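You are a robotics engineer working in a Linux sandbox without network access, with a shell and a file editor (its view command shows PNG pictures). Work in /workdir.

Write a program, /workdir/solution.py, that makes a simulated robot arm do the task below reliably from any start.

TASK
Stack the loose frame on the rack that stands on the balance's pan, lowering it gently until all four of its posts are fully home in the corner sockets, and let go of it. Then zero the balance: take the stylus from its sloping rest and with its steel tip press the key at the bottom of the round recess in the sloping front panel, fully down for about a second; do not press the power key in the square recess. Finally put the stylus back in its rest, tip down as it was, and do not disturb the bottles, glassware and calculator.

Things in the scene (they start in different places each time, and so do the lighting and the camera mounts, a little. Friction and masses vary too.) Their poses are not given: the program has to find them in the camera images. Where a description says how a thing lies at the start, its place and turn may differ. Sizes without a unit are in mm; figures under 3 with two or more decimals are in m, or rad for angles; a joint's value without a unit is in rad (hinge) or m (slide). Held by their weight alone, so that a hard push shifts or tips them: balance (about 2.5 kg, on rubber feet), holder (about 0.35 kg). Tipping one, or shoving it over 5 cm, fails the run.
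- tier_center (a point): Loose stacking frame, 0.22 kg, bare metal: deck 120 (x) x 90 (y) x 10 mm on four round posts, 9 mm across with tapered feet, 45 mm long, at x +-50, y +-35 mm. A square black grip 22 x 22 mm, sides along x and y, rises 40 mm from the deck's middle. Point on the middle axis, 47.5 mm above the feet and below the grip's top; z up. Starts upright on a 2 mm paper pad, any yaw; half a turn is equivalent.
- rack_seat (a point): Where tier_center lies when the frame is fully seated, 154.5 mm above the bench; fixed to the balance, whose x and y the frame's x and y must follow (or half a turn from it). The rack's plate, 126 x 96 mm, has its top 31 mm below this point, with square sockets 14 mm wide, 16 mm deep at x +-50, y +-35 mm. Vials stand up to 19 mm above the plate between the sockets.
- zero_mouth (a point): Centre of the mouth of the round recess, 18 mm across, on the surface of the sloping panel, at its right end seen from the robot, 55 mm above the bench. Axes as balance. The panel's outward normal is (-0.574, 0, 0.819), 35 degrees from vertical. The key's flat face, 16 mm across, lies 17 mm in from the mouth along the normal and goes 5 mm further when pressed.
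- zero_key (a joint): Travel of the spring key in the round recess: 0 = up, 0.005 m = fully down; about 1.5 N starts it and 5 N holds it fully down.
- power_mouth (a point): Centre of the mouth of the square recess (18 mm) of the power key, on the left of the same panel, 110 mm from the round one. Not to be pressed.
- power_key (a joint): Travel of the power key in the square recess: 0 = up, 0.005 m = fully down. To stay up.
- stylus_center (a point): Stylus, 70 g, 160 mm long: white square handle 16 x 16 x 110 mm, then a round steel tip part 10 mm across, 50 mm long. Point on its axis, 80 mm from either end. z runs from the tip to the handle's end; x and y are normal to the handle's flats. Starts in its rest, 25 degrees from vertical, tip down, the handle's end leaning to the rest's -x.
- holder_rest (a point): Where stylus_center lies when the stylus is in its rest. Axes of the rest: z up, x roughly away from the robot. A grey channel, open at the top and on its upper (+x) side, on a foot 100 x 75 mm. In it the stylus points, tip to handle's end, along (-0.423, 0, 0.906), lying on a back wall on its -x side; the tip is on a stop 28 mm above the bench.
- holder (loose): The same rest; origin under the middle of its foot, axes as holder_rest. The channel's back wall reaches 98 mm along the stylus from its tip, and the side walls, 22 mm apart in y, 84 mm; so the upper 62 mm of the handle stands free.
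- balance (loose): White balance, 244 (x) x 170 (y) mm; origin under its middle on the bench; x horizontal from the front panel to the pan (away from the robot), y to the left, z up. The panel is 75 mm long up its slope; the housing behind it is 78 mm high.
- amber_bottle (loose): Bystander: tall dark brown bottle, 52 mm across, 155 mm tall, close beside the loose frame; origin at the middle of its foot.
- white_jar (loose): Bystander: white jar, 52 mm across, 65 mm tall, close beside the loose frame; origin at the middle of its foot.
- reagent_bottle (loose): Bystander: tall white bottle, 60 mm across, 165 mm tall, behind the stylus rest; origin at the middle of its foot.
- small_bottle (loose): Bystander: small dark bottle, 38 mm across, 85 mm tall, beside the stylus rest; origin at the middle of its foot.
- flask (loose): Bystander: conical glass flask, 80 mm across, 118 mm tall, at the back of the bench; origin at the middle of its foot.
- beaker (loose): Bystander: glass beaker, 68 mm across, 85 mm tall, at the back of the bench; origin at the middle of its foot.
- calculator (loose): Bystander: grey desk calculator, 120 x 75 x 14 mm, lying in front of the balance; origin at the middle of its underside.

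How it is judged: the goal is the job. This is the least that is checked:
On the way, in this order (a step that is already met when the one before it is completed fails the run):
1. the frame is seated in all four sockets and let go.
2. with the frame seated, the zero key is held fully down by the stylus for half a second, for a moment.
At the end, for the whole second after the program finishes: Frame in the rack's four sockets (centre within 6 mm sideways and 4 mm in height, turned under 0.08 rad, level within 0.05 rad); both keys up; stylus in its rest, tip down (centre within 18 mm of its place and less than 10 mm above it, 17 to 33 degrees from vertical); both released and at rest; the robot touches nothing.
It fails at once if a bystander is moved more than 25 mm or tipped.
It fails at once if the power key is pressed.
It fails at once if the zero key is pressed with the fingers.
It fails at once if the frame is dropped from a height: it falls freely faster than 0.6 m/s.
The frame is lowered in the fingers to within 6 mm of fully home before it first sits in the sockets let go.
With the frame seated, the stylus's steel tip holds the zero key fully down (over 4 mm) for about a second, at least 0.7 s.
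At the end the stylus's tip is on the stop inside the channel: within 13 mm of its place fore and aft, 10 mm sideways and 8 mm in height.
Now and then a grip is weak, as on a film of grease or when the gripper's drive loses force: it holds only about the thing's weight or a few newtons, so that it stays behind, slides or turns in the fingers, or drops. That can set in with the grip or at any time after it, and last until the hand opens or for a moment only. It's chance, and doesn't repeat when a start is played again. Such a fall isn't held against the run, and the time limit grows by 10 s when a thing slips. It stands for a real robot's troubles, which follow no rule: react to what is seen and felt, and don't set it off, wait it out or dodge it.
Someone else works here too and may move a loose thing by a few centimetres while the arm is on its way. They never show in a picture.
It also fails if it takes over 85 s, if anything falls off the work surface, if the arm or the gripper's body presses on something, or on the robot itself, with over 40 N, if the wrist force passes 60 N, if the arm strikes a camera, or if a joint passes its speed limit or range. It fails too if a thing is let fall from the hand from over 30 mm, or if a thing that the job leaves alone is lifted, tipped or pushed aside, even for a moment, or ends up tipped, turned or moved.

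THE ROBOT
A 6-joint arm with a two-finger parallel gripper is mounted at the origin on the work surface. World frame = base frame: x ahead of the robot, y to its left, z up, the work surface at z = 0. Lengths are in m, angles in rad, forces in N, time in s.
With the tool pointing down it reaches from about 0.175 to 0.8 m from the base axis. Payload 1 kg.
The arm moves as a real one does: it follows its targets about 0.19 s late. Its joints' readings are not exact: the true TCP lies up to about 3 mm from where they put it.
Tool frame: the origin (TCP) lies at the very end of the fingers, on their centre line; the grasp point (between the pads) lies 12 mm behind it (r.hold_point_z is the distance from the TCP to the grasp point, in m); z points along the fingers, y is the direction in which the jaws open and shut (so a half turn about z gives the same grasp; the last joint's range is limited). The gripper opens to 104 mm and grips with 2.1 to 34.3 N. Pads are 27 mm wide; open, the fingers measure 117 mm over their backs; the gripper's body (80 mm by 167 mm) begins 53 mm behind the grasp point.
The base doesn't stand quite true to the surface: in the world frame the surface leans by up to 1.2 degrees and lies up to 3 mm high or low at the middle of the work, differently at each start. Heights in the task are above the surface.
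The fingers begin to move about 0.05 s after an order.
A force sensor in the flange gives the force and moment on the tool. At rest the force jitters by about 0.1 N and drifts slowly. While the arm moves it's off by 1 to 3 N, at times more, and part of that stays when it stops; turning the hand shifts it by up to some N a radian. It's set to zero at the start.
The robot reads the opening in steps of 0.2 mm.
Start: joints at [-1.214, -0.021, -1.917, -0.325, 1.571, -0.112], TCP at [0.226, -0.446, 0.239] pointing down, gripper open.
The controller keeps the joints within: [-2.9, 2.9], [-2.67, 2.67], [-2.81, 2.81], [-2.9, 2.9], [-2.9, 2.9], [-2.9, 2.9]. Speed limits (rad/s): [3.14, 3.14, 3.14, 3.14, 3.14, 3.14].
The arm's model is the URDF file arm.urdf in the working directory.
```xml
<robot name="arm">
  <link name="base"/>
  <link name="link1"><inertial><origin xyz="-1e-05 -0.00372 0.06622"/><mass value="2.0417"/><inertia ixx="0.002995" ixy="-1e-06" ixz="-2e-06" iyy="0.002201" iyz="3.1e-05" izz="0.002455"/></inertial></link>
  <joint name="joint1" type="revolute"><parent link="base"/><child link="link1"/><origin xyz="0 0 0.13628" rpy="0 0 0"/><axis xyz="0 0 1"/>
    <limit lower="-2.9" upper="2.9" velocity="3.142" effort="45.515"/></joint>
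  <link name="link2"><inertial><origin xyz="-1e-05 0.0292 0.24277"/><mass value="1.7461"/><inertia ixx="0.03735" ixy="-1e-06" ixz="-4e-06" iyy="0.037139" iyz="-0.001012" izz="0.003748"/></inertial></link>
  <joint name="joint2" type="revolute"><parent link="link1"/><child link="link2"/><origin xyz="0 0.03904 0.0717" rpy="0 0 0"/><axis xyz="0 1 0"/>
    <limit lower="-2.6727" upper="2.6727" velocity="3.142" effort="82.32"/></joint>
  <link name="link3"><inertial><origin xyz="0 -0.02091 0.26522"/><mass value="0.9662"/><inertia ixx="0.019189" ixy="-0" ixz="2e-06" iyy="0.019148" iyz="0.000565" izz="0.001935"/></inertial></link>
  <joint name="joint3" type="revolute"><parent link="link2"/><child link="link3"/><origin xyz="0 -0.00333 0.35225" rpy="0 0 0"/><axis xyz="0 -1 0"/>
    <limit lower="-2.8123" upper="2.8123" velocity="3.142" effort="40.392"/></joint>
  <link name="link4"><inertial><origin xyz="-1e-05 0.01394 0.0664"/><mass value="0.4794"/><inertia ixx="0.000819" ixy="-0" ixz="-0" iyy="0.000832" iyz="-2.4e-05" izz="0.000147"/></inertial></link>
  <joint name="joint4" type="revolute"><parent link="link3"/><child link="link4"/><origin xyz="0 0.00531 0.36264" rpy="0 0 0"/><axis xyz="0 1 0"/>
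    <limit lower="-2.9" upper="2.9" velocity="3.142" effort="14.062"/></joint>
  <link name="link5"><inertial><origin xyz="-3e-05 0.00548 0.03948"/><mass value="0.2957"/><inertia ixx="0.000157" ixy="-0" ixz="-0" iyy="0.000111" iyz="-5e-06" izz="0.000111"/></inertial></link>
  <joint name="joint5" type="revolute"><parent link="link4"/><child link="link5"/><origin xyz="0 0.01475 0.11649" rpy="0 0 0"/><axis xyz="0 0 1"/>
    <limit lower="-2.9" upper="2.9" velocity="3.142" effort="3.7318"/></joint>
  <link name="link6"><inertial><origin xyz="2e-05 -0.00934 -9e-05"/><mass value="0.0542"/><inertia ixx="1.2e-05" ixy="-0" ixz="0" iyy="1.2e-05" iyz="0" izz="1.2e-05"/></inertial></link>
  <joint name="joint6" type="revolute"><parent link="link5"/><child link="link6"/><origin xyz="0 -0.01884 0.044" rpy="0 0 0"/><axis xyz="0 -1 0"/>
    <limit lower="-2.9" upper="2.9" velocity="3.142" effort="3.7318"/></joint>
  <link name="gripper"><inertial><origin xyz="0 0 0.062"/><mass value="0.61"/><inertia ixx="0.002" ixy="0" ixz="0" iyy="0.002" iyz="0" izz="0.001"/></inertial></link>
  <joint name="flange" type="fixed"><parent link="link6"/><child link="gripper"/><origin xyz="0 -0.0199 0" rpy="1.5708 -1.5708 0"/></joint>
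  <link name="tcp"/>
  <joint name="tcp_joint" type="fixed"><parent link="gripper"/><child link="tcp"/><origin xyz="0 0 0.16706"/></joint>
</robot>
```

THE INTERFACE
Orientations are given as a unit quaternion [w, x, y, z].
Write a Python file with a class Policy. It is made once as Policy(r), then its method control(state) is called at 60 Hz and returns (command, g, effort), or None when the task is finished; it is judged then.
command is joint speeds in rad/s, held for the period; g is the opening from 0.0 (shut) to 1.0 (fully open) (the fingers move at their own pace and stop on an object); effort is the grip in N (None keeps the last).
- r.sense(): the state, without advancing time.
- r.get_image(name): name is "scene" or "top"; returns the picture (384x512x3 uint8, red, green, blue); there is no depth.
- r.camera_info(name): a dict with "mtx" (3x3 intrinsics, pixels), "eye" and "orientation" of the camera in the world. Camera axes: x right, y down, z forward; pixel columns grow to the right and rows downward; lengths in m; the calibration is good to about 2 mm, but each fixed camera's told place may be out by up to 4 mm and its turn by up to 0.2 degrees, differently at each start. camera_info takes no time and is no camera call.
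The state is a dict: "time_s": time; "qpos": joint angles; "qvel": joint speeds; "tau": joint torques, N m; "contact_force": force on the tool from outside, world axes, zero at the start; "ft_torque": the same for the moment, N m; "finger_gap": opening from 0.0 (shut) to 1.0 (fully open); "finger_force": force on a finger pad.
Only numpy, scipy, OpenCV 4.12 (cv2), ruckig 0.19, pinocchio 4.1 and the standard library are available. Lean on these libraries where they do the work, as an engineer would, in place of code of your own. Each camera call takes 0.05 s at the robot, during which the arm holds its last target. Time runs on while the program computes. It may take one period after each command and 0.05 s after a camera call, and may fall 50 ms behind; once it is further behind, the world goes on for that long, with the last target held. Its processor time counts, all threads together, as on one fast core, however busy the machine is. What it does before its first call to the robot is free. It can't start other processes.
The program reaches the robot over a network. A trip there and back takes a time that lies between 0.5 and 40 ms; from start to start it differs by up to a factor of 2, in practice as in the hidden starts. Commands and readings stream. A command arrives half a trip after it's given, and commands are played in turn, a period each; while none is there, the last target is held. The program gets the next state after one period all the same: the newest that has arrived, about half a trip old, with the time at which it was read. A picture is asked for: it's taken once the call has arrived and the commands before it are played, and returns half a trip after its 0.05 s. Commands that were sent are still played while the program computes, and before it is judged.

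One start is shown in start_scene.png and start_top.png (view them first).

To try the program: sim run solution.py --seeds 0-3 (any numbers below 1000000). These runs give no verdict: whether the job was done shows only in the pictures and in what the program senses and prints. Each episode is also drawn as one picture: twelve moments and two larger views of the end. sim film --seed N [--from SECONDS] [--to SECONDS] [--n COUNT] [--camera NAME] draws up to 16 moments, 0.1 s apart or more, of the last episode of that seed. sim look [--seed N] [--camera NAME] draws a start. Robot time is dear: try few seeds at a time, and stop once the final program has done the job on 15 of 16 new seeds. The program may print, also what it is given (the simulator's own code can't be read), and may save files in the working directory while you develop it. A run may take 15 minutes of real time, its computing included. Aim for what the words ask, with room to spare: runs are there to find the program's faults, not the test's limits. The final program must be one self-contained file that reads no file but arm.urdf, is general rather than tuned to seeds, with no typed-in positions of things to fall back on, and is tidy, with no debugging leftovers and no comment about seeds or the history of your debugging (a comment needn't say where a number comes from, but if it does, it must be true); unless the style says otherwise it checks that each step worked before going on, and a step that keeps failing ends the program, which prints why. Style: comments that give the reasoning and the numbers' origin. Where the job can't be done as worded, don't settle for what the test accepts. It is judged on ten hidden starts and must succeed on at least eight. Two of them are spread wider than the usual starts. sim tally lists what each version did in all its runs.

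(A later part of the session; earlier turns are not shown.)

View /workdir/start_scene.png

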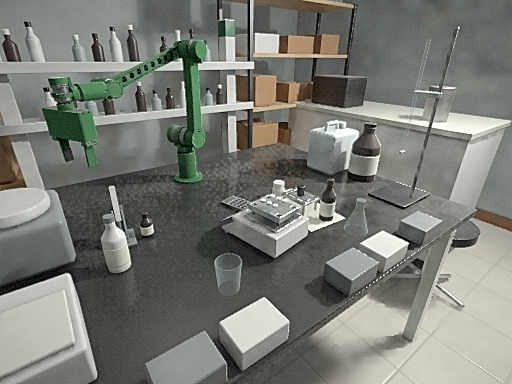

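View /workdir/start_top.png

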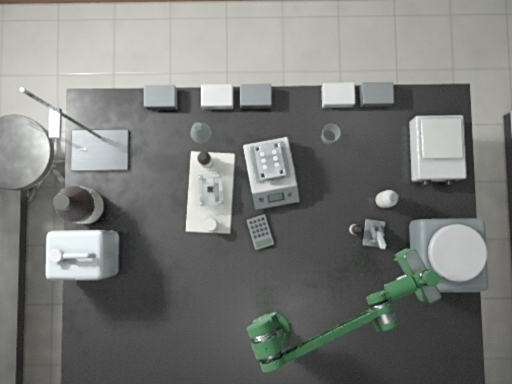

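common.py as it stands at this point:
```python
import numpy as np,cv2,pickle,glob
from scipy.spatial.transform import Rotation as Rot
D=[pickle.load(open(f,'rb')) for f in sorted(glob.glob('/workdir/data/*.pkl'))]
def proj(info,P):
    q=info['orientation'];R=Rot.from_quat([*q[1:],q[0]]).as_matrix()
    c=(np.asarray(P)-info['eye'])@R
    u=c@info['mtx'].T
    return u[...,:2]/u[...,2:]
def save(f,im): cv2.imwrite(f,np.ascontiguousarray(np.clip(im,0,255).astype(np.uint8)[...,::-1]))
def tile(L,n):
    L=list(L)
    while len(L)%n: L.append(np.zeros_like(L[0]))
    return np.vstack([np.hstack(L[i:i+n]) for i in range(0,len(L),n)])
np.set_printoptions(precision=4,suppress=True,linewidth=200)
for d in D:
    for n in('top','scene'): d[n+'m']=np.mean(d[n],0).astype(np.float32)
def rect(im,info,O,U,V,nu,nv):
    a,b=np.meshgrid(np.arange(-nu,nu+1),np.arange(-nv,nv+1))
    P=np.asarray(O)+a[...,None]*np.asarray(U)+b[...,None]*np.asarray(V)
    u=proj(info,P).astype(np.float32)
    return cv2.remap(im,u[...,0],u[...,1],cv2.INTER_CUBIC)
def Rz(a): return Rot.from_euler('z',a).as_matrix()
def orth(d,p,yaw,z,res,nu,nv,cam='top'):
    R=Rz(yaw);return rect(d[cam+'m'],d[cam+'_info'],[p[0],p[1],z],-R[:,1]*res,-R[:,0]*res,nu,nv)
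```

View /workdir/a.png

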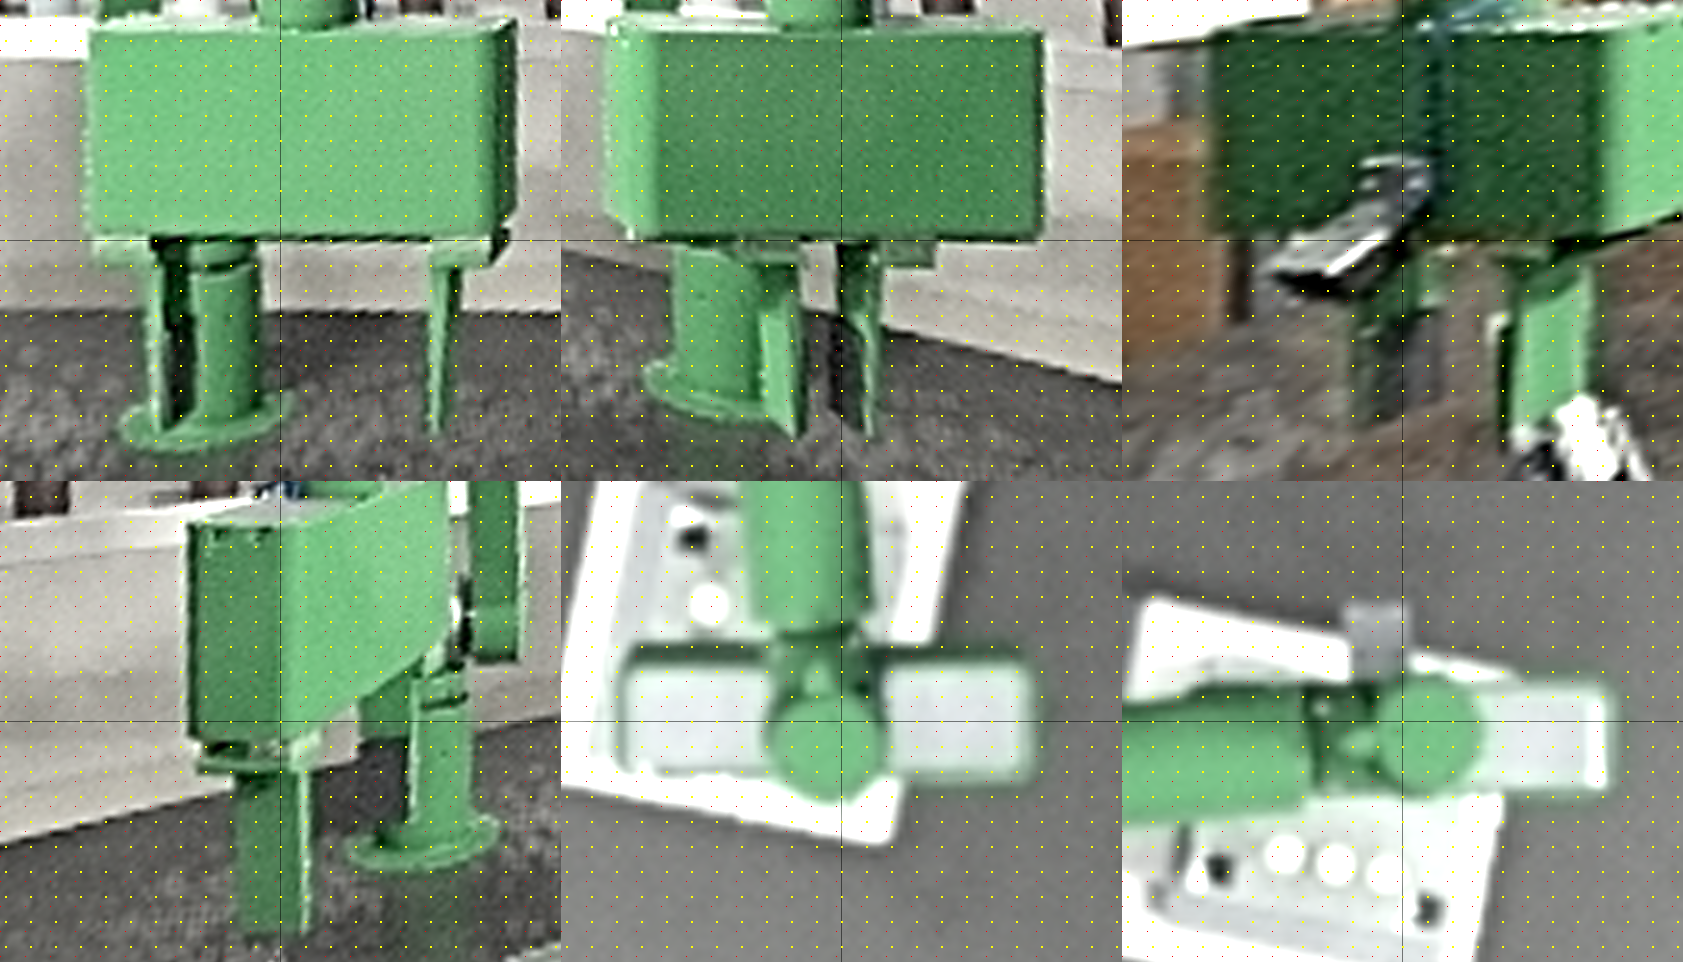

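```bash
cd /workdir; cat > p1_geom.py <<'E'
import cv2
import numpy as np
import pinocchio as pin
from ruckig import InputParameter, Ruckig, Trajectory
from scipy.spatial.transform import Rotation

cv2.setNumThreads(1)
X, Y, Z = np.eye(3)
MM = 1e-3


# ---------------------------------------------------------------- poses

def pose(xyz=(0, 0, 0), yaw=0.0, pitch=0.0):
    """A 4x4 pose, turned about z and then about its own y."""
    T = np.eye(4)
    T[:3, :3] = pin.rpy.rpyToMatrix(0.0, float(pitch), float(yaw))
    T[:3, 3] = xyz
    return T


def nudge(T, step):
    """T shifted by step[:3] and turned by the rotation vector step[3:], in its own axes."""
    D = np.eye(4)
    D[:3, :3] = pin.exp3(np.asarray(step[3:], float))
    D[:3, 3] = step[:3]
    return T @ D


def shifted(T, vector):
    """T shifted in world axes."""
    return pose(vector) @ T


def apply(T, points):
    return np.asarray(points) @ T[:3, :3].T + T[:3, 3]


def yaw_of(T):
    return np.arctan2(T[1, 0], T[0, 0])


def angle_between(A, B):
    return np.linalg.norm(pin.log3(A[:3, :3].T @ B[:3, :3]))


def distance(A, B):
    return np.linalg.norm(A[:3, 3] - B[:3, 3])


def unit(v):
    return v / np.maximum(np.linalg.norm(v, axis=-1, keepdims=True), 1e-12)


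def wrap(angle, period=2 * np.pi):
    return (angle + period / 2) % period - period / 2


inv = np.linalg.inv

E
cat > p2_shape.py <<'E'

# ---------------------------------------------------------------- shapes

def rectangle(x0, x1, y0, y1):
    return np.array([[x0, y0], [x1, y0], [x1, y1], [x0, y1]], float)


def square(x, y, side):
    return rectangle(x - side / 2, x + side / 2, y - side / 2, y + side / 2)


def circle(x, y, across):
    a = (np.arange(8) + 0.5) * np.pi / 4
    return np.c_[np.cos(a), np.sin(a)] * 0.52 * across + [x, y]


class Shape:
    """What a thing looks like: points on its edges, and convex solids that hide what is behind.

    Sizes are given in mm. `tone` says how a part compares with what is seen around it:
    +1 brighter, -1 darker, 0 either; with None the part only hides other things.
    """
    SPACING = 6 * MM  # under two pixels in either camera

    def __init__(self):
        # A row: point, tangent, outward direction, normals of the two faces, tone, weight.
        self.rows = np.zeros((0, 17))
        self.solids = []

    def _edge(self, a, b, outward, face1, face2, tone, weight):
        length = np.linalg.norm(b - a)
        n = max(1, round(length / self.SPACING))
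        common = np.r_[unit(b - a), outward, face1, face2, tone, weight * length / n / self.SPACING]
        points = a + np.outer((np.arange(n) + 0.5) / n, b - a)
        self.rows = np.vstack([self.rows, np.c_[points, np.tile(common, (n, 1))]])

    @staticmethod
    def _ring(outline, z, T):
        corners = apply(T, np.c_[outline, np.full(len(outline), z)] * MM)
        return corners, unit(np.cross(np.roll(corners, -1, 0) - corners, T[:3, 2]))

    def mark(self, outline, z, tone, T=np.eye(4), weight=1.0, sides=None):
        """A flat patch that faces +z; `sides` picks the sides that show."""
        corners, out = self._ring(outline, z, T)
        for i in sides or range(len(corners)):
            self._edge(corners[i], corners[(i + 1) % len(corners)], out[i], T[:3, 2], 0 * Z, tone, weight)
        return self

    def prism(self, outline, z0, z1, tone=None, T=np.eye(4), weight=1.0, ends=(True, True)):
        """A solid whose silhouette is looked for; `ends` picks the rims (z0, z1) that show."""
        (low, out), (high, _), up = self._ring(outline, z0, T), self._ring(outline, z1, T), T[:3, 2]
        normals = np.vstack([out, up, -up])
        self.solids.append((normals, np.sum(normals * np.vstack([low, high[0], low[0]]), 1)))
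        if tone is not None:
            for i in range(len(low)):
                j = (i + 1) % len(low)
                self._edge(low[i], high[i], out[i] + out[i - 1], out[i], out[i - 1], tone, weight)
                for ring, cap, shows in ((low, -up, ends[0]), (high, up, ends[1])):
                    if shows:
                        self._edge(ring[i], ring[j], out[i] + cap, out[i], cap, tone, weight)
        return self

    def hides(self, T, points, eye, margin):
        """Which world points lie behind this shape, grown by `margin`, as seen from the eye."""
        local = inv(T)
        points, eye = apply(local, points), apply(local, eye)
        hidden = np.zeros(len(points), bool)
        for normals, offsets in self.solids:
            start = points @ normals.T - offsets - margin
            rate = eye @ normals.T - offsets - margin - start
            t = -start / np.where(abs(rate) < 1e-12, 1e-12, rate)
            enter = np.where(rate < 0, t, 0).max(1).clip(0)
            hidden |= enter < np.where(rate < 0, 1, t).min(1)
        return hidden

    def outline(self, T, eye, blockers=()):
        """The edge points that can be seen: (rows, points in the world)."""
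        sight = apply(inv(T), eye) - self.rows[:, :3]
        front1, front2 = (np.sum(self.rows[:, k:k + 3] * sight, 1) > 0 for k in (9, 12))
        rows = self.rows[front1 != front2]
        points = apply(T, rows[:, :3])
        hidden = self.hides(T, points, eye, -0.3 * MM)
        for shape, where in blockers:
            # The margin covers the blur and the doubt about where the blocker is.
            hidden |= shape.hides(where, points, eye, 4 * MM)
        return rows[~hidden], points[~hidden]

E
cat > p3_models.py <<'E'

# Sizes are the task's; those it does not give were measured in the two cameras' pictures.
CORNERS = [(x, y) for x in (-50, 50) for y in (-35, 35)]

# The balance's origin is taken on the bench under the rack's middle.
PLATE_Z = 123.5
PANEL = pose((-132.4 * MM, 0, 55 * MM), pitch=-np.radians(35))  # z is the outward normal
ZERO_MOUTH = PANEL @ pose((0, -55 * MM, 0))
SEAT = pose((0, 0, (PLATE_Z - 16) * MM))  # the frame's feet on the sockets' floors
BALANCE = (Shape()
           .prism(rectangle(-104, 82, -85, 85), 6, 78, 1)
           .prism(rectangle(-63, 63, -48, 48), PLATE_Z - 18, PLATE_Z)
           .prism(rectangle(-65, 65, -65, 65), 78, 86)
           .mark(rectangle(-37.5, 37.5, -85, 85), 0, 1, PANEL, sides=[3])
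           .mark(square(0, 55, 18), 0, -1, PANEL)
           .mark(circle(0, -55, 18), 0, -1, PANEL))
for corner in CORNERS:
    BALANCE.mark(square(*corner, 14), PLATE_Z, -1, weight=2)
for vial in [(x, y) for x in (-24, 0, 24) for y in (-22, 22)]:
    BALANCE.mark(circle(*vial, 17), PLATE_Z + 19, 1, weight=0.5)


def frame_shape(metal):
    """The frame, origin between its feet; `metal` is the tone of its metal parts."""
    shape = (Shape()
             .prism(rectangle(-60, 60, -45, 45), 45, 55, metal)
             .prism(square(0, 0, 22), 55, 95, -1, weight=4))
    for y in (-23, 23):  # the deck's two slots tell its x from its y
        shape.mark(rectangle(-46, 46, y - 9, y + 9), 55, 0, weight=0.5, sides=[0, 2])
    for corner in CORNERS:
        shape.prism(circle(*corner, 9), 2, 45, 0, ends=(True, False))
    return shape


FRAME = frame_shape(0)

# The stylus's origin is its tip; the rest's is under the middle of its foot.
STYLUS = (Shape()
          .prism(square(0, 0, 16), 50, 160, 1)
          .prism(circle(0, 0, 10), 0, 50, 0, weight=0.3, ends=(True, False)))
LEAN = np.radians(25)
IN_REST = pose((20 * MM, 0, 28 * MM), pitch=-LEAN)
REST = (Shape()
        .prism(rectangle(-50, 50, -37.5, 37.5), 0, 8, 1)
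        .prism(rectangle(-13, -9, -15, 15), -5, 98, T=IN_REST))
FULL_REST = (Shape()
             .prism(rectangle(-50, 50, -37.5, 37.5), 0, 8, 1)
             .prism(square(0, 0, 16), 50, 160, 1, IN_REST, weight=2))

# The hand, in tool axes, is looked for by its green paint.
HAND = (Shape()
        .prism(rectangle(-24, 24, -83, 83), -164, -81, 1)
        .prism(rectangle(-58, -22, -16, 16), -165, -62))
WRIST = Shape().prism(circle(0, 0, 50), -260, -168).prism(rectangle(-20, 20, -80, 80), -77, -68)
E
cat > p4_vision.py <<'E'

# ---------------------------------------------------------------- vision

class Camera:
    def __init__(self, info):
        self.K = np.array(info["mtx"])
        self.told = pose(info["eye"])
        self.told[:3, :3] = Rotation.from_quat(np.roll(info["orientation"], -1)).as_matrix()
        self.T = self.told
        self.sightings = []

    @property
    def eye(self):
        return self.T[:3, 3]

    def project(self, points, T=None):
        T = self.T if T is None else T
        p = (points - T[:3, 3]) @ (T[:3, :3] @ self.K.T)
        return p[..., :2] / p[..., 2:]


class Picture:
    def __init__(self, camera, rgb, blockers):
        rgb = rgb.astype(np.float32)
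        self.camera, self.blockers = camera, blockers
        self.grey = rgb.mean(2)
        self.green = rgb[..., 1] - (rgb[..., 0] + rgb[..., 2]) / 2


def sample(image, pixels, interpolation=cv2.INTER_CUBIC):
    return cv2.remap(image, pixels.astype(np.float32), None, interpolation, borderMode=cv2.BORDER_REPLICATE)


def edge_normals(project, rows, points, T):
    """Pixels of the edge points, and the unit normals there, pointing out of the part."""
    pixels = project(points)
    along, out = (project(points + MM * rows[:, k:k + 3] @ T[:3, :3].T) - pixels for k in (3, 6))
    normals = unit(along)[:, ::-1] * [1, -1]
    return pixels, normals * np.where(np.sum(normals * out, 1) < 0, -1, 1)[:, None], along


def match_edges(camera, image, shape, T, blockers, reach):
    """Look across each of the shape's edges, up to `reach` pixels, for a step in the image.

    Returns the edge points (shape's axes), the pixels found, the normals, each match's
    weight, and the weight it would have if it were perfectly clear.
    """
    rows, points = shape.outline(T, camera.eye, blockers)
    if not len(rows):
        return np.zeros((0, 3)), np.zeros((0, 2)), np.zeros((0, 2)), np.zeros(0), np.zeros(0)
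    pixels, normals, along = edge_normals(camera.project, rows, points, T)
    steps = np.arange(-reach - 1, reach + 1.01, 0.5)
    grid = pixels[:, None] + steps[:, None] * normals[:, None]
    profile = sum(sample(image, grid + k * unit(along)[:, None]) for k in (-0.7, 0, 0.7)) / 3
    fall = profile[:, :-2] - profile[:, 2:]
    tone = rows[:, 15:16]
    fall = np.where(tone == 0, abs(fall), tone * fall)
    before, mid, after = fall[:, :-2], fall[:, 1:-1], fall[:, 2:]
    peaks = np.where((mid > before) & (mid >= after), mid, 0).clip(0)
    pick = np.arange(len(rows)), np.argmax(peaks * np.exp(-0.5 * (steps[2:-2] / reach) ** 2), 1)
    curve = np.minimum(before[pick] - 2 * mid[pick] + after[pick], -1e-6)
    offset = steps[2:-2][pick[1]] + (0.25 * (before[pick] - after[pick]) / curve).clip(-0.25, 0.25)
    # An edge seen end-on covers few pixels; 8 grey levels a pixel is twice the noise.
    full = rows[:, 16] * (np.linalg.norm(along, axis=1) * Shape.SPACING / MM / 1.5).clip(0, 1)
    full *= np.all((pixels > 3) & (pixels < np.array(image.shape[::-1]) - 4), 1)
    clear = peaks[pick] ** 2 / (peaks[pick] ** 2 + 8.0 ** 2)
    return rows[:, :3], pixels + offset[:, None] * normals, normals, full * clear, full


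def solve(residuals, weights, x, sigma, width):
    """A few Gauss-Newton steps on pixel residuals, with a Cauchy loss and the prior x ~ N(0, sigma)."""
    r = residuals(x)
    J = np.stack([(residuals(x + 1e-5 * e) - r) / 1e-5 for e in np.eye(len(x))], 1) * sigma
    for _ in range(4):
        # Neighbouring points share their errors, so each counts as good to one pixel only.
        w = weights / (1 + (r / width) ** 2)
        step = -np.linalg.solve(J.T @ (J * w[:, None]) + np.eye(len(x)), J.T @ (w * r) + x / sigma)
        x, r = x + step * sigma, r + J @ step
    return x, r


def fit(pictures, parts, sigma, x=None, reaches=(3, 2, 1.5, 1), blockers=()):
    """Fit shapes to the pictures' edges. `parts` are (shape, function from parameters to pose).

    Returns the parameters and, per picture, the share of the visible edges that was found.
    """
    sigma = np.asarray(sigma, float)
    x = np.zeros(len(sigma)) if x is None else x
    for reach in reaches:
        views = [(k, p.camera, place, match_edges(p.camera, p.grey, shape, place(x), p.blockers + list(blockers), reach))
                 for k, p in enumerate(pictures) for shape, place in parts]

        def residuals(x):
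            return np.concatenate([np.sum((camera.project(apply(place(x), m[0])) - m[1]) * m[2], 1)
                                   for _, camera, place, m in views])

        weights, full = (np.concatenate([v[3][i] for v in views]) for i in (3, 4))
        x, r = solve(residuals, weights, x, sigma, 0.35 * reach)
    source = np.concatenate([np.full(len(v[3][0]), v[0]) for v in views])
    found, visible = (np.bincount(source, w, len(pictures)) for w in (weights * (abs(r) < 0.7), full))
    return x, found / (visible + 3)


def refine(pictures, shape, T, sigma, **options):
    """Fit one shape's pose about T; sigma is the doubt in its own axes (3 shifts, 3 turns)."""
    x, quality = fit(pictures, [(shape, lambda x: nudge(T, x))], sigma, **options)
    return nudge(T, x), quality


def search(picture, shape, middle, span, turns, count=1, blockers=()):
    """The best `count` places of a shape, slid over the bench and turned about the vertical.

    The picture is redrawn in plan at the height of each edge point, which takes out the
    parallax; the score is the mean agreement of the picture's edges with the shape's.
    """
    cell, camera, layers = 3 * MM, picture.camera, {}
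    nx, ny = (int(s / cell) for s in span)
    rim = int(np.linalg.norm(shape.rows[:, :3] @ middle[:2, :3].T, axis=1).max() / cell) + 2
    plan = np.stack(np.meshgrid(np.arange(-nx - rim, nx + rim + 1), np.arange(-ny - rim, ny + rim + 1),
                                indexing="ij"), -1) * cell + middle[:2, 3]

    def response(level, sector, signed):
        if level not in layers:
            image = sample(picture.grey, camera.project(np.dstack([plan, np.full(plan.shape[:2], level * 0.01)])))
            gx, gy = (cv2.Sobel(image, cv2.CV_32F, k, 1 - k, scale=1 / 8) for k in (0, 1))
            size = np.hypot(gx, gy) + 5
            layers[level] = gx / size, gy / size
        if (level, sector, signed) not in layers:
            (gx, gy), c, s = layers[level], float(np.cos(sector * np.pi / 8)), float(np.sin(sector * np.pi / 8))
            across = -(gx * c + gy * s)
            layers[level, sector, signed] = (across if signed else abs(across)) - 0.7 * abs(gy * c - gx * s)
        return layers[level, sector, signed]

    poses, scores = [], []
    for turn in turns:
        T = pose(middle[:3, 3], turn) @ shifted(middle, -middle[:3, 3])
        rows, points = shape.outline(T, camera.eye, blockers)

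        def in_plan(p):
            return (camera.eye + (p - camera.eye) * ((points[:, 2:] - camera.eye[2]) / (p[:, 2:] - camera.eye[2])))[:, :2]

        _, normals, along = edge_normals(in_plan, rows, points, T)
        normals *= np.where(rows[:, 15:16] < 0, -1, 1)
        sectors = np.round(np.arctan2(normals[:, 1], normals[:, 0]) * 8 / np.pi).astype(int) % 16
        cells = np.round((points[:, :2] - middle[:2, 3]) / cell).astype(int) + rim
        weights = rows[:, 16] * (np.linalg.norm(along, axis=1) / MM).clip(0, 1)
        score = np.zeros((2 * nx + 1, 2 * ny + 1), np.float32)
        for (i, j), z, sector, tone, w in zip(cells, points[:, 2], sectors, rows[:, 15], weights / weights.sum()):
            cv2.scaleAdd(response(round(z / 0.01), sector, tone != 0)[i:i + 2 * nx + 1, j:j + 2 * ny + 1], w, score, score)
        poses.append(T)
        scores.append(score)
    scores, best = np.array(scores), []
    for _ in range(count):
        k, i, j = np.unravel_index(scores.argmax(), scores.shape)
        best.append((float(scores[k, i, j]), shifted(poses[k], [(i - nx) * cell, (j - ny) * cell, 0])))
        scores[:, max(i - 7, 0):i + 8, max(j - 7, 0):j + 8] = -1
    return best

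E
cat > t1.py <<'E'
from common import *
exec(''.join(open(f).read() for f in('p1_geom.py','p2_shape.py','p3_models.py','p4_vision.py')))
import time
def draw(p,rgb,items,centre,w,size=320,gain=1.2):
    c=p.camera.project(np.asarray(centre)).round();s=size/(2*w+1)
    im=cv2.resize(cv2.getRectSubPix(rgb.astype(np.float32),(2*w+1,2*w+1),tuple(c)),(size,size),interpolation=cv2.INTER_CUBIC)*gain
    for sh,T in items:
        rows,pts=sh.outline(T,p.camera.eye,p.blockers if sh is not HAND else ())
        for u in (p.camera.project(pts)-c+w+.5)*s-.5: cv2.circle(im,tuple((u*16).round().astype(int).tolist()),16,(255,0,0),-1,8,4)
    return im
if __name__=='__main__':
  L={}
  for k,d in enumerate(D):
    P=[Picture(Camera(d[n+'_info']),d[n+'m'],[]) for n in('top','scene')]
    for name,sh,mid,span,turns in(('bal',BALANCE,pose((.62,0,0)),(.2,.3),np.arange(-.6,.61,.06)),('frame',FRAME,pose((.48,0,.002)),(.3,.58),np.arange(0,np.pi,np.pi/36)),('rest',FULL_REST,pose((.48,0,0)),(.3,.58),np.arange(-.7,.71,.1))):
        t=time.process_time();c=search(P[0],sh,mid,span,turns,4);t1=time.process_time()
        c2=[search(P[0],sh,T,(.015,.015),np.arange(-.12,.13,.04))[0] for s,T in c];c2.sort(key=lambda a:-a[0]);t2=time.process_time()
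        T,q=refine(P[:1],sh,c2[0][1],[.01,.01,1e-4,1e-4,1e-4,.1],reaches=(2,1.5,1));t3=time.process_time()
        print(k,name,np.array([a[0] for a in c]).round(2),np.array([a[0] for a in c2]).round(2),T[:3,3],round(yaw_of(T),3),q,np.round([t1-t,t2-t1,t3-t2],2))
        L.setdefault(name,[]).append(draw(P[0],d['topm'],[(sh,T)],T[:3,3]+[-.04*(name=='bal'),0,.05],42 if name=='bal' else 26));d[name]=T
  for n in L: save(n+'.png',tile(L[n],6))
  pickle.dump([{n:d[n] for n in L} for d in D],open('found.pkl','wb'))
E
python3 t1.py | sort -s -k2,2
```

View /workdir/frame.png

View /workdir/rest.png

```text
0 bal [0.65 0.11 0.1  0.1 ] [0.65 0.11 0.1  0.1 ] [ 0.6127 -0.1436  0.    ] -0.221 [0.8529] [0.15 0.08 0.  ]
1 bal [0.63 0.14 0.13 0.12] [0.63 0.12 0.03 0.01] [0.586  0.0432 0.    ] 0.198 [0.8875] [0.12 0.08 0.  ]
2 bal [0.67 0.18 0.13 0.12] [ 0.67  0.18  0.03 -0.  ] [ 0.5855 -0.008   0.    ] -0.183 [0.858] [0.11 0.07 0.  ]
3 bal [0.66 0.21 0.21 0.19] [0.68 0.09 0.08 0.07] [0.5675 0.0786 0.    ] 0.039 [0.8569] [0.11 0.07 0.  ]
4 bal [0.66 0.14 0.12 0.11] [0.69 0.12 0.12 0.03] [0.616  0.0655 0.    ] -0.101 [0.8443] [0.11 0.08 0.  ]
5 bal [0.68 0.15 0.11 0.1 ] [0.68 0.15 0.12 0.11] [0.606 0.068 0.   ] -0.19 [0.8459] [0.1  0.07 0.  ]
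6 bal [0.72 0.15 0.13 0.12] [0.72 0.15 0.13 0.12] [ 0.6161 -0.0359  0.    ] -0.054 [0.8772] [0.1  0.07 0.  ]
7 bal [0.71 0.14 0.11 0.08] [0.71 0.15 0.11 0.08] [0.5725 0.0059 0.    ] 0.125 [0.93] [0.11 0.08 0.  ]
8 bal [0.64 0.23 0.17 0.15] [0.64 0.16 0.15 0.13] [0.7067 0.0822 0.    ] -0.123 [0.8642] [0.1  0.08 0.  ]
9 bal [0.71 0.17 0.11 0.1 ] [0.71 0.18 0.12 0.12] [ 0.5749 -0.0941  0.    ] 0.119 [0.917] [0.11 0.07 0.  ]
10 bal [0.67 0.16 0.15 0.1 ] [0.68 0.18 0.07 0.  ] [ 0.653  -0.0376  0.    ] -0.158 [0.8578] [0.13 0.08 0.  ]
11 bal [0.64 0.13 0.1  0.09] [0.64 0.14 0.12 0.1 ] [ 0.564  -0.1233  0.    ] -0.204 [0.8599] [0.11 0.07 0.  ]
12 bal [0.57 0.19 0.16 0.13] [0.56 0.18 0.14 0.12] [0.7014 0.0793 0.    ] -0.141 [0.8052] [0.13 0.07 0.  ]
13 bal [0.66 0.19 0.12 0.12] [0.66 0.19 0.13 0.12] [ 0.676  -0.0807  0.    ] -0.105 [0.8382] [0.12 0.08 0.  ]
14 bal [0.65 0.2  0.19 0.16] [0.65 0.18 0.15 0.14] [0.6698 0.0128 0.    ] 0.162 [0.852] [0.12 0.08 0.  ]
15 bal [0.62 0.15 0.11 0.1 ] [0.62 0.15 0.11 0.11] [ 0.6396  0.0853 -0.    ] -0.202 [0.8191] [0.1  0.07 0.  ]
16 bal [0.68 0.19 0.14 0.11] [0.68 0.19 0.14 0.11] [ 0.6982 -0.0143  0.    ] -0.066 [0.8448] [0.12 0.07 0.  ]
17 bal [0.7  0.17 0.11 0.1 ] [0.7  0.17 0.1  0.09] [ 0.6295 -0.0688  0.    ] -0.06 [0.8473] [0.13 0.08 0.  ]
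18 bal [0.63 0.13 0.13 0.09] [0.63 0.14 0.13 0.12] [ 0.6799 -0.0012  0.    ] -0.186 [0.8427] [0.13 0.09 0.  ]
19 bal [0.68 0.17 0.13 0.1 ] [0.68 0.13 0.1  0.09] [ 0.5697 -0.0578 -0.    ] -0.191 [0.848] [0.13 0.09 0.  ]
20 bal [0.65 0.18 0.18 0.16] [0.65 0.19 0.17 0.17] [ 0.682  -0.0601  0.    ] 0.012 [0.8364] [0.12 0.07 0.  ]
21 bal [0.7  0.14 0.11 0.11] [0.7  0.12 0.1  0.06] [ 0.5789 -0.0659  0.    ] -0.177 [0.9509] [0.12 0.08 0.  ]
22 bal [0.66 0.2  0.15 0.14] [0.65 0.2  0.15 0.15] [ 0.6831 -0.0377  0.    ] 0.067 [0.8387] [0.11 0.07 0.  ]
23 bal [0.64 0.19 0.16 0.11] [0.64 0.17 0.12 0.08] [0.696  0.0109 0.    ] -0.173 [0.8417] [0.11 0.08 0.  ]
0 frame [0.45 0.35 0.29 0.29] [0.49 0.35 0.28 0.27] [ 0.3981 -0.3063  0.002 ] 1.265 [0.6198] [0.16 0.04 0.  ]
1 frame [0.35 0.31 0.31 0.3 ] [0.35 0.35 0.31 0.22] [ 0.337 -0.017  0.002] -0.03 [0.5097] [0.15 0.04 0.  ]
2 frame [0.41 0.37 0.3  0.29] [0.41 0.35 0.3  0.29] [ 0.5927 -0.2946  0.002 ] 1.603 [0.6302] [0.13 0.04 0.  ]
3 frame [0.44 0.4  0.35 0.34] [0.49 0.4  0.34 0.33] [ 0.5614 -0.2902  0.002 ] 2.568 [0.6201] [0.14 0.04 0.  ]
4 frame [0.45 0.36 0.35 0.34] [0.45 0.37 0.34 0.34] [0.4666 0.264  0.002 ] 2.791 [0.6179] [0.15 0.04 0.  ]
5 frame [0.38 0.34 0.3  0.29] [0.42 0.37 0.29 0.21] [ 0.5428 -0.3882  0.002 ] 1.404 [0.5682] [0.13 0.04 0.  ]
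6 frame [0.49 0.33 0.33 0.32] [0.45 0.33 0.31 0.31] [0.4594 0.4204 0.002 ] 1.599 [0.5997] [0.13 0.04 0.  ]
7 frame [0.49 0.32 0.31 0.31] [0.48 0.37 0.3  0.25] [0.3973 0.3524 0.002 ] 2.482 [0.6019] [0.14 0.04 0.  ]
8 frame [0.39 0.35 0.34 0.31] [0.43 0.35 0.34 0.29] [ 0.4205 -0.2558  0.002 ] 1.521 [0.5735] [0.17 0.04 0.  ]
9 frame [0.38 0.36 0.31 0.29] [0.4  0.36 0.32 0.32] [0.4386 0.4197 0.002 ] 2.501 [0.523] [0.15 0.04 0.  ]
10 frame [0.38 0.34 0.31 0.29] [0.4  0.38 0.29 0.28] [ 0.5529 -0.2981  0.002 ] 2.412 [0.5245] [0.15 0.04 0.  ]
11 frame [0.47 0.33 0.32 0.31] [0.47 0.33 0.33 0.31] [0.3906 0.3048 0.002 ] 0.057 [0.6514] [0.15 0.04 0.  ]
12 frame [0.44 0.34 0.29 0.29] [0.43 0.35 0.32 0.27] [ 0.5669 -0.1932  0.002 ] 2.791 [0.5352] [0.15 0.04 0.  ]
13 frame [0.42 0.35 0.33 0.3 ] [0.47 0.35 0.3  0.3 ] [ 0.5556 -0.3695  0.002 ] 3.011 [0.6337] [0.15 0.04 0.  ]
14 frame [0.44 0.34 0.32 0.32] [0.45 0.34 0.33 0.33] [0.5555 0.2634 0.002 ] 2.631 [0.6559] [0.16 0.04 0.  ]
15 frame [0.42 0.32 0.29 0.28] [0.41 0.34 0.28 0.26] [0.4703 0.393  0.002 ] 0.081 [0.5359] [0.18 0.04 0.  ]
16 frame [0.44 0.36 0.35 0.35] [0.46 0.36 0.35 0.35] [ 0.4131 -0.2626  0.002 ] 0.33 [0.6605] [0.16 0.04 0.  ]
17 frame [0.44 0.33 0.3  0.29] [0.44 0.34 0.28 0.28] [0.4625 0.2145 0.002 ] 2.966 [0.5007] [0.16 0.04 0.  ]
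18 frame [0.43 0.34 0.34 0.32] [0.45 0.35 0.33 0.33] [0.4469 0.4514 0.002 ] 1.29 [0.7017] [0.16 0.04 0.  ]
19 frame [0.42 0.34 0.33 0.31] [0.44 0.35 0.34 0.33] [0.3852 0.2465 0.002 ] 2.978 [0.609] [0.17 0.04 0.  ]
20 frame [0.42 0.37 0.36 0.34] [0.45 0.37 0.36 0.35] [0.4796 0.1821 0.002 ] 1.246 [0.5913] [0.15 0.04 0.  ]
21 frame [0.38 0.3  0.3  0.3 ] [0.39 0.37 0.3  0.3 ] [0.37   0.2795 0.002 ] 2.05 [0.5819] [0.15 0.04 0.  ]
22 frame [0.44 0.38 0.36 0.32] [0.46 0.37 0.35 0.33] [0.5816 0.331  0.002 ] 2.966 [0.5956] [0.14 0.04 0.  ]
23 frame [0.46 0.4  0.32 0.32] [0.48 0.39 0.28 0.27] [ 0.4172 -0.3127  0.002 ] 3.02 [0.6552] [0.15 0.04 0.  ]
0 rest [0.47 0.28 0.24 0.23] [0.5  0.28 0.26 0.21] [0.4297 0.2601 0.    ] -0.357 [0.7792] [0.15 0.03 0.  ]
1 rest [0.62 0.3  0.25 0.24] [0.63 0.25 0.24 0.23] [ 0.4057  0.2144 -0.    ] 0.024 [0.8822] [0.13 0.03 0.  ]
2 rest [0.59 0.25 0.24 0.22] [0.64 0.24 0.21 0.2 ] [0.3737 0.4248 0.    ] -0.225 [0.8243] [0.11 0.03 0.  ]
3 rest [0.6  0.27 0.27 0.26] [0.63 0.27 0.25 0.21] [ 0.5482  0.2495 -0.    ] 0.027 [0.7878] [0.13 0.03 0.  ]
4 rest [0.49 0.26 0.25 0.24] [0.59 0.28 0.23 0.22] [ 0.4942 -0.2498  0.    ] -0.16 [0.7317] [0.12 0.03 0.  ]
5 rest [0.57 0.28 0.26 0.25] [0.62 0.3  0.28 0.28] [ 0.4384  0.4012 -0.    ] -0.043 [0.7847] [0.12 0.03 0.  ]
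6 rest [0.56 0.27 0.27 0.26] [0.64 0.28 0.23 0.2 ] [ 0.5085 -0.2674  0.    ] 0.257 [0.886] [0.12 0.03 0.  ]
7 rest [0.48 0.3  0.24 0.21] [0.62 0.32 0.22 0.21] [ 0.4269 -0.3533  0.    ] -0.172 [0.8617] [0.12 0.03 0.  ]
8 rest [0.44 0.28 0.26 0.25] [0.46 0.3  0.27 0.21] [ 0.5766  0.3736 -0.    ] -0.142 [0.7206] [0.14 0.03 0.  ]
9 rest [0.55 0.26 0.23 0.21] [0.68 0.25 0.24 0.22] [ 0.4675 -0.3021 -0.    ] -0.309 [0.8856] [0.15 0.03 0.  ]
10 rest [0.55 0.24 0.24 0.23] [0.6  0.25 0.21 0.21] [ 0.4967  0.2943 -0.    ] -0.118 [0.8347] [0.13 0.03 0.  ]
11 rest [0.54 0.29 0.25 0.22] [0.68 0.26 0.24 0.21] [ 0.5035 -0.4096  0.    ] -0.005 [0.8505] [0.13 0.03 0.  ]
12 rest [0.48 0.28 0.27 0.25] [0.65 0.25 0.24 0.21] [0.4176 0.4146 0.    ] 0.015 [0.7289] [0.14 0.03 0.  ]
13 rest [0.42 0.25 0.21 0.19] [0.54 0.24 0.19 0.14] [ 0.426   0.4713 -0.    ] 0.223 [0.7932] [0.12 0.03 0.  ]
14 rest [0.49 0.26 0.23 0.22] [0.68 0.26 0.24 0.21] [ 0.4388 -0.3286  0.    ] -0.316 [0.8507] [0.13 0.03 0.  ]
15 rest [0.64 0.24 0.22 0.21] [0.68 0.21 0.2  0.18] [ 0.5997 -0.3025 -0.    ] 0.269 [0.7962] [0.14 0.03 0.  ]
16 rest [0.64 0.27 0.25 0.24] [0.69 0.28 0.25 0.23] [0.4117 0.2206 0.    ] 0.118 [0.8762] [0.15 0.03 0.  ]
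17 rest [0.45 0.27 0.25 0.25] [0.61 0.26 0.24 0.23] [ 0.3962 -0.4131  0.    ] 0.094 [0.875] [0.13 0.03 0.  ]
18 rest [0.6  0.3  0.27 0.24] [0.65 0.27 0.27 0.24] [ 0.4917 -0.2877  0.    ] 0.163 [0.8239] [0.14 0.03 0.  ]
19 rest [0.55 0.26 0.24 0.22] [0.64 0.24 0.22 0.22] [ 0.3589 -0.2759  0.    ] -0.026 [0.8421] [0.14 0.03 0.  ]
20 rest [0.46 0.26 0.24 0.22] [0.61 0.26 0.25 0.22] [ 0.4893 -0.4168 -0.    ] -0.186 [0.844] [0.13 0.03 0.  ]
21 rest [0.51 0.24 0.24 0.21] [0.63 0.24 0.21 0.2 ] [ 0.4699 -0.3878  0.    ] 0.125 [0.8819] [0.13 0.03 0.  ]
22 rest [0.39 0.3  0.27 0.26] [0.6  0.28 0.27 0.23] [ 0.386  -0.4002  0.    ] -0.319 [0.8733] [0.13 0.03 0.  ]
23 rest [0.53 0.29 0.28 0.26] [0.61 0.28 0.25 0.25] [ 0.4255  0.3232 -0.    ] -0.126 [0.7834] [0.13 0.03 0.  ]
```

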